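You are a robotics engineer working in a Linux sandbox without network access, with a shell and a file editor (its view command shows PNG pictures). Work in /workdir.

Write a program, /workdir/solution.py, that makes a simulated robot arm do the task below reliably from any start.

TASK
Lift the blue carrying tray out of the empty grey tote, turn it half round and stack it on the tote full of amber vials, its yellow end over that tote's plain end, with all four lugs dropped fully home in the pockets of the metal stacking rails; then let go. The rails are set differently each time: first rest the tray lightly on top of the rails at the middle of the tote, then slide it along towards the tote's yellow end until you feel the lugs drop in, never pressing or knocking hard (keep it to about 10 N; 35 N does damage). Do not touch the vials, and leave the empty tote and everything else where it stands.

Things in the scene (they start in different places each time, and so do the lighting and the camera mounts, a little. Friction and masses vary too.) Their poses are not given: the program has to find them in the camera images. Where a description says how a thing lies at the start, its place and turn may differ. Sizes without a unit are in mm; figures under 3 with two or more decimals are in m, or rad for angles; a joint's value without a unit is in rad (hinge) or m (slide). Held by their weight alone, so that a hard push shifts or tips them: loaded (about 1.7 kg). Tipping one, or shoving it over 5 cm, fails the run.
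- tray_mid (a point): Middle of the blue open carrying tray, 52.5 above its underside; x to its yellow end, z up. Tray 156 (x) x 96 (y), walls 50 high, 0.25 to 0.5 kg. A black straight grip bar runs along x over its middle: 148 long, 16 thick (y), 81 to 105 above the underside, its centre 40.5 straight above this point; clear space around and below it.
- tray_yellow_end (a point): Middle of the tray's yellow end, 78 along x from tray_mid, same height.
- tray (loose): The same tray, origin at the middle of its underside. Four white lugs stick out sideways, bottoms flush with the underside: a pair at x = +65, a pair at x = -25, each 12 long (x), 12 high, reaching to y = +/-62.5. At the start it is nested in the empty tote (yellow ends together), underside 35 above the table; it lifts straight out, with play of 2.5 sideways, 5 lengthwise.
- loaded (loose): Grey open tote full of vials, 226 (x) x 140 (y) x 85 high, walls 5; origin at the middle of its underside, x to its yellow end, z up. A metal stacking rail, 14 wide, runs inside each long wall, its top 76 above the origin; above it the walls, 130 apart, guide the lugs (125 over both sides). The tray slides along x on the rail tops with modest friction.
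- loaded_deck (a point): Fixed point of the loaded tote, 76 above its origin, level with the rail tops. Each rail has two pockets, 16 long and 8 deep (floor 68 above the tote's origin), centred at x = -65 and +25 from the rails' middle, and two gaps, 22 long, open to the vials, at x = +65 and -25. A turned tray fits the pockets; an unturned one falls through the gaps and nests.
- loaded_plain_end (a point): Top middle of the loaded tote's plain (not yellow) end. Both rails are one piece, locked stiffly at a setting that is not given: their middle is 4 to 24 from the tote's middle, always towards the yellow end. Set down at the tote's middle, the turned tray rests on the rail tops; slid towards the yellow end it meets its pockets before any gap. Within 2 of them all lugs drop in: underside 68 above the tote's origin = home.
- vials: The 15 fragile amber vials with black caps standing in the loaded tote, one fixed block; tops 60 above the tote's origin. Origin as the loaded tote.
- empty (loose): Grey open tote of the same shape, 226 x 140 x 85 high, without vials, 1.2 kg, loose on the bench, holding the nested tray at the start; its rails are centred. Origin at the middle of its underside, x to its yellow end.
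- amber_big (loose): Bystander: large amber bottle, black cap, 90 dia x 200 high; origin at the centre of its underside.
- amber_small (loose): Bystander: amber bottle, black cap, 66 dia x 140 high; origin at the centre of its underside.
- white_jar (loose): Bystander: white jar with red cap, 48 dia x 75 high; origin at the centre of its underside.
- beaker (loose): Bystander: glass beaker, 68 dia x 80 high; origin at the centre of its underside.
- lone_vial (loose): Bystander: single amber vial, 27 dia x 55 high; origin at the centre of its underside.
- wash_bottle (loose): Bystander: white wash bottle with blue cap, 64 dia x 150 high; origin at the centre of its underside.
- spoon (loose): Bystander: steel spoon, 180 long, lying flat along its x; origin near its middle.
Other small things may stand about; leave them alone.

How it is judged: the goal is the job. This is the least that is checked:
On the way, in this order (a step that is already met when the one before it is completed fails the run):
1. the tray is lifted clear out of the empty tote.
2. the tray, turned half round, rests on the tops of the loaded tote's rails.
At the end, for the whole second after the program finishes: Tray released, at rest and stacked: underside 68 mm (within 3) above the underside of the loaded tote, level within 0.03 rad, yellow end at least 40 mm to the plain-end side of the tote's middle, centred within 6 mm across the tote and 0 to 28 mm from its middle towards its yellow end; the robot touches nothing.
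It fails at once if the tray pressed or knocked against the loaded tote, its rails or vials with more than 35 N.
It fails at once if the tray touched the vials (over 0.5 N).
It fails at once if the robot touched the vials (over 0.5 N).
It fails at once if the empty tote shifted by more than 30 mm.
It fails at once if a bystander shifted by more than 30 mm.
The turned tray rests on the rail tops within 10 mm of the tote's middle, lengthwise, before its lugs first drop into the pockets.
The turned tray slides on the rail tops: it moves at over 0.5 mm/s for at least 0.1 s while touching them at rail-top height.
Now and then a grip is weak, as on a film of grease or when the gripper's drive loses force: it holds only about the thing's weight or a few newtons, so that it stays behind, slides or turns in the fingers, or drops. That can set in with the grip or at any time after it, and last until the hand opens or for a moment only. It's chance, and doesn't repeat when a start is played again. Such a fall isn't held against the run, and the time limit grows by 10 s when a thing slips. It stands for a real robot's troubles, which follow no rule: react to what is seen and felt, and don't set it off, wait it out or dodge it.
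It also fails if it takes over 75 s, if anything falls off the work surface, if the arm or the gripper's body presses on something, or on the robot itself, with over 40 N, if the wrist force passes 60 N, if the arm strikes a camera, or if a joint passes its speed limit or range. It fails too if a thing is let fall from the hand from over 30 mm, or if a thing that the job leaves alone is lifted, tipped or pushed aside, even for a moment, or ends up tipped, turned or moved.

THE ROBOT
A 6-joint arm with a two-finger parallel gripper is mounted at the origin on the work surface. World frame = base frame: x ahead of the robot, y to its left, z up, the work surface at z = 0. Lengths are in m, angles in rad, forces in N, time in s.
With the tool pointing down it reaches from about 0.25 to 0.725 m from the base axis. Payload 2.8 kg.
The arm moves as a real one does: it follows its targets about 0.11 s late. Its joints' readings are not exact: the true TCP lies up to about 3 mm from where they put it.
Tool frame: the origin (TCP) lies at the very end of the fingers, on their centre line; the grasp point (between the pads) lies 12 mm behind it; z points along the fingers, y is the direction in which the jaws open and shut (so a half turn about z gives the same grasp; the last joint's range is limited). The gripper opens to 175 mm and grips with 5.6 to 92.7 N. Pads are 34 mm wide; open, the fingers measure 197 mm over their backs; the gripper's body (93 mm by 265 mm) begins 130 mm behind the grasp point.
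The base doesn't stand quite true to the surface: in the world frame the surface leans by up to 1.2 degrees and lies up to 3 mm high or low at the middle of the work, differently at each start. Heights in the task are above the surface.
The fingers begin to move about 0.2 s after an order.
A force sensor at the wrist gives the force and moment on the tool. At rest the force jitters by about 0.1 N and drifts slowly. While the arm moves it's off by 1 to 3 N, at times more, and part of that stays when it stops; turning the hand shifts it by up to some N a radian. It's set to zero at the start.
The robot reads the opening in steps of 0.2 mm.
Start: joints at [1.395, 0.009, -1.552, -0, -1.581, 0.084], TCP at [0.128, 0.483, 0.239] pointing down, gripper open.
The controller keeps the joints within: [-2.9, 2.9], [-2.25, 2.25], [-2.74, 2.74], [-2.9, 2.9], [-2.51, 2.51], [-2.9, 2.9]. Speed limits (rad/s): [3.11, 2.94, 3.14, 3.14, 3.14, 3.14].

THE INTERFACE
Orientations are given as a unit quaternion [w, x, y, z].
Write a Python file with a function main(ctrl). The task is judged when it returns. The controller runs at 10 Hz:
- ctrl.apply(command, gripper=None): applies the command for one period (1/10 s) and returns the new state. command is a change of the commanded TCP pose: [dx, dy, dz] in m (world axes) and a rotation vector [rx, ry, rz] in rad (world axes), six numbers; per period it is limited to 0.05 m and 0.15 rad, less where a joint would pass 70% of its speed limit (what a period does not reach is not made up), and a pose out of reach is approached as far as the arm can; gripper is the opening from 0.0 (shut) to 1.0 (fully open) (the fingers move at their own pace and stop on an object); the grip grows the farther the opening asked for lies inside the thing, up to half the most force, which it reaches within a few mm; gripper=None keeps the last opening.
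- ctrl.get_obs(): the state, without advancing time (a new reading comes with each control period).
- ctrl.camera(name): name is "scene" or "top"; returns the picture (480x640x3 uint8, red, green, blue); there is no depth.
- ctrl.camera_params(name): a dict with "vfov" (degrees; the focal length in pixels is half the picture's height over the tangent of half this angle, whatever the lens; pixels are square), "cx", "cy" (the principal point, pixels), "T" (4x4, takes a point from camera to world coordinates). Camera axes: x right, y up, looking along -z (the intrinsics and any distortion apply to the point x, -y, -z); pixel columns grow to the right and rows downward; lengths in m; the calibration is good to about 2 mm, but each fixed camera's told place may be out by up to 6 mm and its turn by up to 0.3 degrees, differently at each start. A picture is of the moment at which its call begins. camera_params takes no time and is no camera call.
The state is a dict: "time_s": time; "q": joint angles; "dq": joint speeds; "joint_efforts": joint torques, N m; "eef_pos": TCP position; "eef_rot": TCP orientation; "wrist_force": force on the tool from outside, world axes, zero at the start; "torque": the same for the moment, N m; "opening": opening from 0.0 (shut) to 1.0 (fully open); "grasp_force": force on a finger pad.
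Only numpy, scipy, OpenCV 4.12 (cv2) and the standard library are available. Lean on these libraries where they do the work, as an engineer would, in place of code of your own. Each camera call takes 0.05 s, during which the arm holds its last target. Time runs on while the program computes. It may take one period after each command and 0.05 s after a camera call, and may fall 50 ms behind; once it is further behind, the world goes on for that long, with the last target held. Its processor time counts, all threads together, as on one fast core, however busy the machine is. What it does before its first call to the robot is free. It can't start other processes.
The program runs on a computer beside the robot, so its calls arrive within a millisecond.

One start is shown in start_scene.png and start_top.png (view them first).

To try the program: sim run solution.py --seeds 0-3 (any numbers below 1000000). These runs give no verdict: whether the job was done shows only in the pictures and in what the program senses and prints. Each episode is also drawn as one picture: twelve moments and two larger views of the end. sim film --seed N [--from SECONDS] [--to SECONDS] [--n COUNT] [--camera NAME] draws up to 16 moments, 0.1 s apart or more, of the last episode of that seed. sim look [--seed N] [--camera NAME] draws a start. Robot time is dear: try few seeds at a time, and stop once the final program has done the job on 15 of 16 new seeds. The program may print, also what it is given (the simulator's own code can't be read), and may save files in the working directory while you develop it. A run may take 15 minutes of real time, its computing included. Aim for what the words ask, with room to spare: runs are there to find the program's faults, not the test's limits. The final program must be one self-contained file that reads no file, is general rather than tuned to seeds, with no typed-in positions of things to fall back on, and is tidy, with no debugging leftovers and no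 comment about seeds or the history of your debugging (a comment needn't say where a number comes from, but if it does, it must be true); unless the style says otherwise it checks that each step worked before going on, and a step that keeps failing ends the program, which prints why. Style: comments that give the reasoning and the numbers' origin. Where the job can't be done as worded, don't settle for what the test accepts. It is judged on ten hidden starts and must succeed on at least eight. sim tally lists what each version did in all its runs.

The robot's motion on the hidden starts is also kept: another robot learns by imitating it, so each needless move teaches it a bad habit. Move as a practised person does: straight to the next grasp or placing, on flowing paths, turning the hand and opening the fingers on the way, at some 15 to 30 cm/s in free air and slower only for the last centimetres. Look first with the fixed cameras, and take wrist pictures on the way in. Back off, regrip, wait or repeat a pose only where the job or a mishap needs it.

View /workdir/start_scene.png

View /workdir/start_top.png

```bash
cd /workdir; ls -la; sim --help; nproc; python3 -V
```

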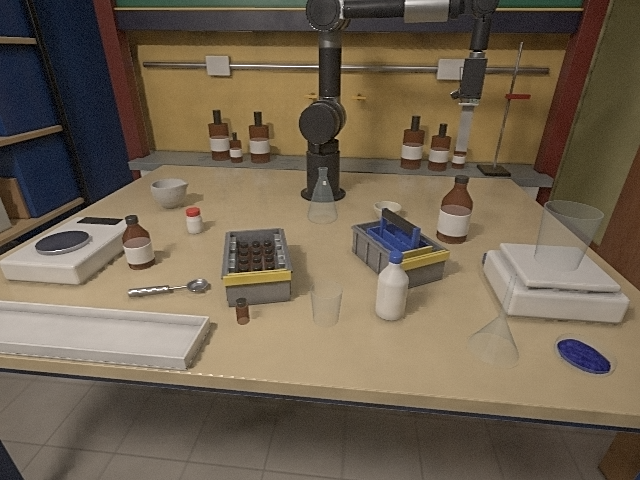

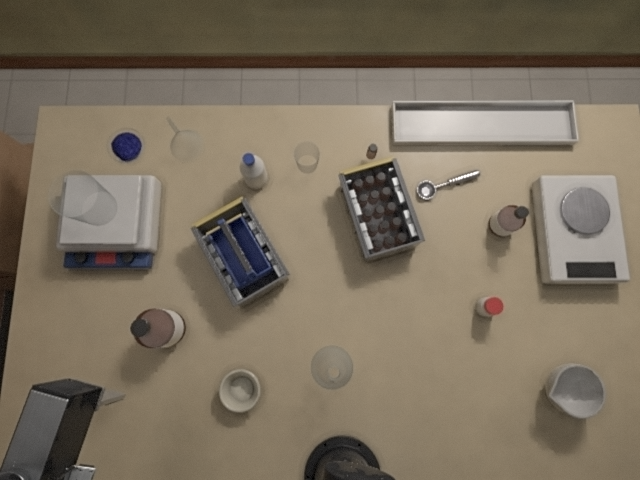

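```text
total 828
drwxr-xr-x  3 agent agent   4096 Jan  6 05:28 .
drwxr-xr-x 23 root  root    4096 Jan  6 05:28 ..
drwxr-xr-x  2 agent agent   4096 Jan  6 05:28 pics
-rw-r--r--  1 agent agent 463148 Jan  1  1970 start_scene.png
-rw-r--r--  1 agent agent 366994 Jan  1  1970 start_top.png
usage: sim [-h] {run,look,film,tally} ...

positional arguments:
  {run,look,film,tally}

options:
  -h, --help            show this help message and exit
4
Python 3.13.15
```

```bash
cd /workdir; for c in run look film tally; do sim $c -h; done; mkdir -p data; cat > grab.py <<'E'
import numpy as np, cv2, pickle, glob
def main(ctrl):
    d={}
    for n in ('scene','top'):
        d[n]=[ctrl.camera(n) for _ in range(2)]; d[n+'_p']=ctrl.camera_params(n)
        print(n,d[n+'_p'])
    d['obs']=ctrl.get_obs(); print(d['obs'])
    import hashlib
    pickle.dump(d,open('data/g_%s.pkl'%hashlib.md5(d['top'][0].tobytes()).hexdigest()[:6],'wb'))
E
time sim run grab.py --seeds 0-1; ls -la data pics
```

```text
usage: sim run [-h] [--seeds SEEDS] [--film] program

positional arguments:
  program

options:
  -h, --help     show this help message and exit
  --seeds SEEDS
  --film
usage: sim look [-h] [--seed SEED] [--camera CAMERA]

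options:
  -h, --help       show this help message and exit
  --seed SEED
  --camera CAMERA
usage: sim film [-h] [--seed SEED] [--from START] [--to STOP] [--n N]
                [--camera CAMERA]

options:
  -h, --help       show this help message and exit
  --seed SEED
  --from START
  --to STOP
  --n N
  --camera CAMERA
usage: sim tally [-h] [program]

positional arguments:
  program

options:
  -h, --help  show this help message and exit
seed 0: ran (1.5 s)
  peaks (forces smoothed over 0.04 s; joint_speed as a share of its limit): {'wrist_N': 0.05, 'joint_speed': 0.0}
  printed:
    scene {'vfov': 65.96807763774686, 'cx': 321.2498645890264, 'cy': 241.51778101007613, 'T': array([[-0.13308101, -0.46294613,  0.87633916,  1.42011141],
           [ 0.99093552, -0.0785105 ,  0.10900867,  0.15245219],
           [ 0.01833668,  0.88290259,  0.46919802,  0.53141697],
           [ 0.        ,  0.        ,  0.        ,  1.        ]])}
    top {'vfov': 55.063431797385476, 'cx': 315.68314865293394, 'cy': 235.78683802246613, 'T': array([[-0.02410507,  0.97406923, -0.22496239,  0.32508421],
           [-0.99962005, -0.0264938 , -0.00760518,  0.02243539],
           [-0.01336808,  0.22469359,  0.97433777,  1.19515727],
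           [ 0.        ,  0.        ,  0.        ,  1.        ]])}
    {'time_s': 0.2, 'q': array([ 1.39459882e+00,  8.93194363e-03, -1.55300137e+00,  1.15493580e-04,
           -1.58089550e+00,  8.36005404e-02]), 'dq': array([ 0.00079338,  0.00031148, -0.00035343, -0.00063806,  0.00096117,
            0.00072621]), 'joint_efforts': array([ 1.16246296e-02, -2.62358169e+01,  2.56292310e+01, -1.22143602e+00,
           -3.84198047e-02, -1.94923956e-02]), 'eef_pos': array([0.12834377, 0.4828855 , 0.23790017]), 'eef_rot': array([ 3.73675284e-04,  7.92743287e-01,  6.09555326e-01, -4.95705296e-04]), 'wrist_force': array([-0.18396234, -0.03162054, -0.15831987]), 'torque': array([0.00469356, 0.01733903, 0.00171815]), 'grasp_force': 0.0, 'opening': 1.0000228649822798}
seed 1: ran (1.5 s)
  peaks (forces smoothed over 0.04 s; joint_speed as a share of its limit): {'wrist_N': 0.03, 'joint_speed': 0.0}
  printed:
    scene {'vfov': 65.96807763774686, 'cx': 321.2498645890264, 'cy': 241.51778101007613, 'T': array([[-0.09832844, -0.42551905,  0.89959161,  1.4306902 ],
           [ 0.99511179, -0.05037053,  0.08494318,  0.13747642],
           [ 0.00916797,  0.90354654,  0.42839188,  0.47506863],
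           [ 0.        ,  0.        ,  0.        ,  1.        ]])}
    top {'vfov': 55.063431797385476, 'cx': 315.68314865293394, 'cy': 235.78683802246613, 'T': array([[-3.86359031e-02,  9.75480886e-01, -2.16666352e-01,
             3.27306727e-01],
           [-9.99220020e-01, -3.94865638e-02,  4.03291346e-04,
             4.76456147e-02],
           [-8.16200673e-03,  2.16512938e-01,  9.76245630e-01,
             1.21775158e+00],
           [ 0.00000000e+00,  0.00000000e+00,  0.00000000e+00,
             1.00000000e+00]])}
    {'time_s': 0.2, 'q': array([ 1.39460633e+00,  8.91935293e-03, -1.55225474e+00,  1.15805310e-04,
           -1.58090387e+00,  8.35995224e-02]), 'dq': array([-5.65388576e-04, -5.13408180e-04,  1.03445442e-03,  2.01827378e-04,
           -1.19872259e-03, -3.01095159e-05]), 'joint_efforts': array([-4.62586938e-01, -3.48097701e+01,  3.14915095e+01, -1.71120427e+00,
            4.49690057e-02, -9.56222489e-03]), 'eef_pos': array([0.12839219, 0.4831795 , 0.23827596]), 'eef_rot': array([ 1.20666530e-04,  7.92740801e-01,  6.09558824e-01, -2.18342833e-04]), 'wrist_force': array([-0.07620423, -0.0652896 , -0.10204461]), 'torque': array([0.00714342, 0.00341944, 0.0003132 ]), 'grasp_force': 0.0, 'opening': 1.0000228649822798}
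2 run
data:
total 7216
drwxr-xr-x 2 agent agent    4096 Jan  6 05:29 .
drwxr-xr-x 4 agent agent    4096 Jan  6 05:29 ..
-rw-r--r-- 1 agent agent 3687797 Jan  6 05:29 g_0c782c.pkl
-rw-r--r-- 1 agent agent 3687797 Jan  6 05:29 g_6602b5.pkl

pics:
total 8
drwxr-xr-x 2 agent agent 4096 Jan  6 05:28 .
drwxr-xr-x 4 agent agent 4096 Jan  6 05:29 ..

real	0m4.044s
user	0m0.026s
sys	0m0.000s
```

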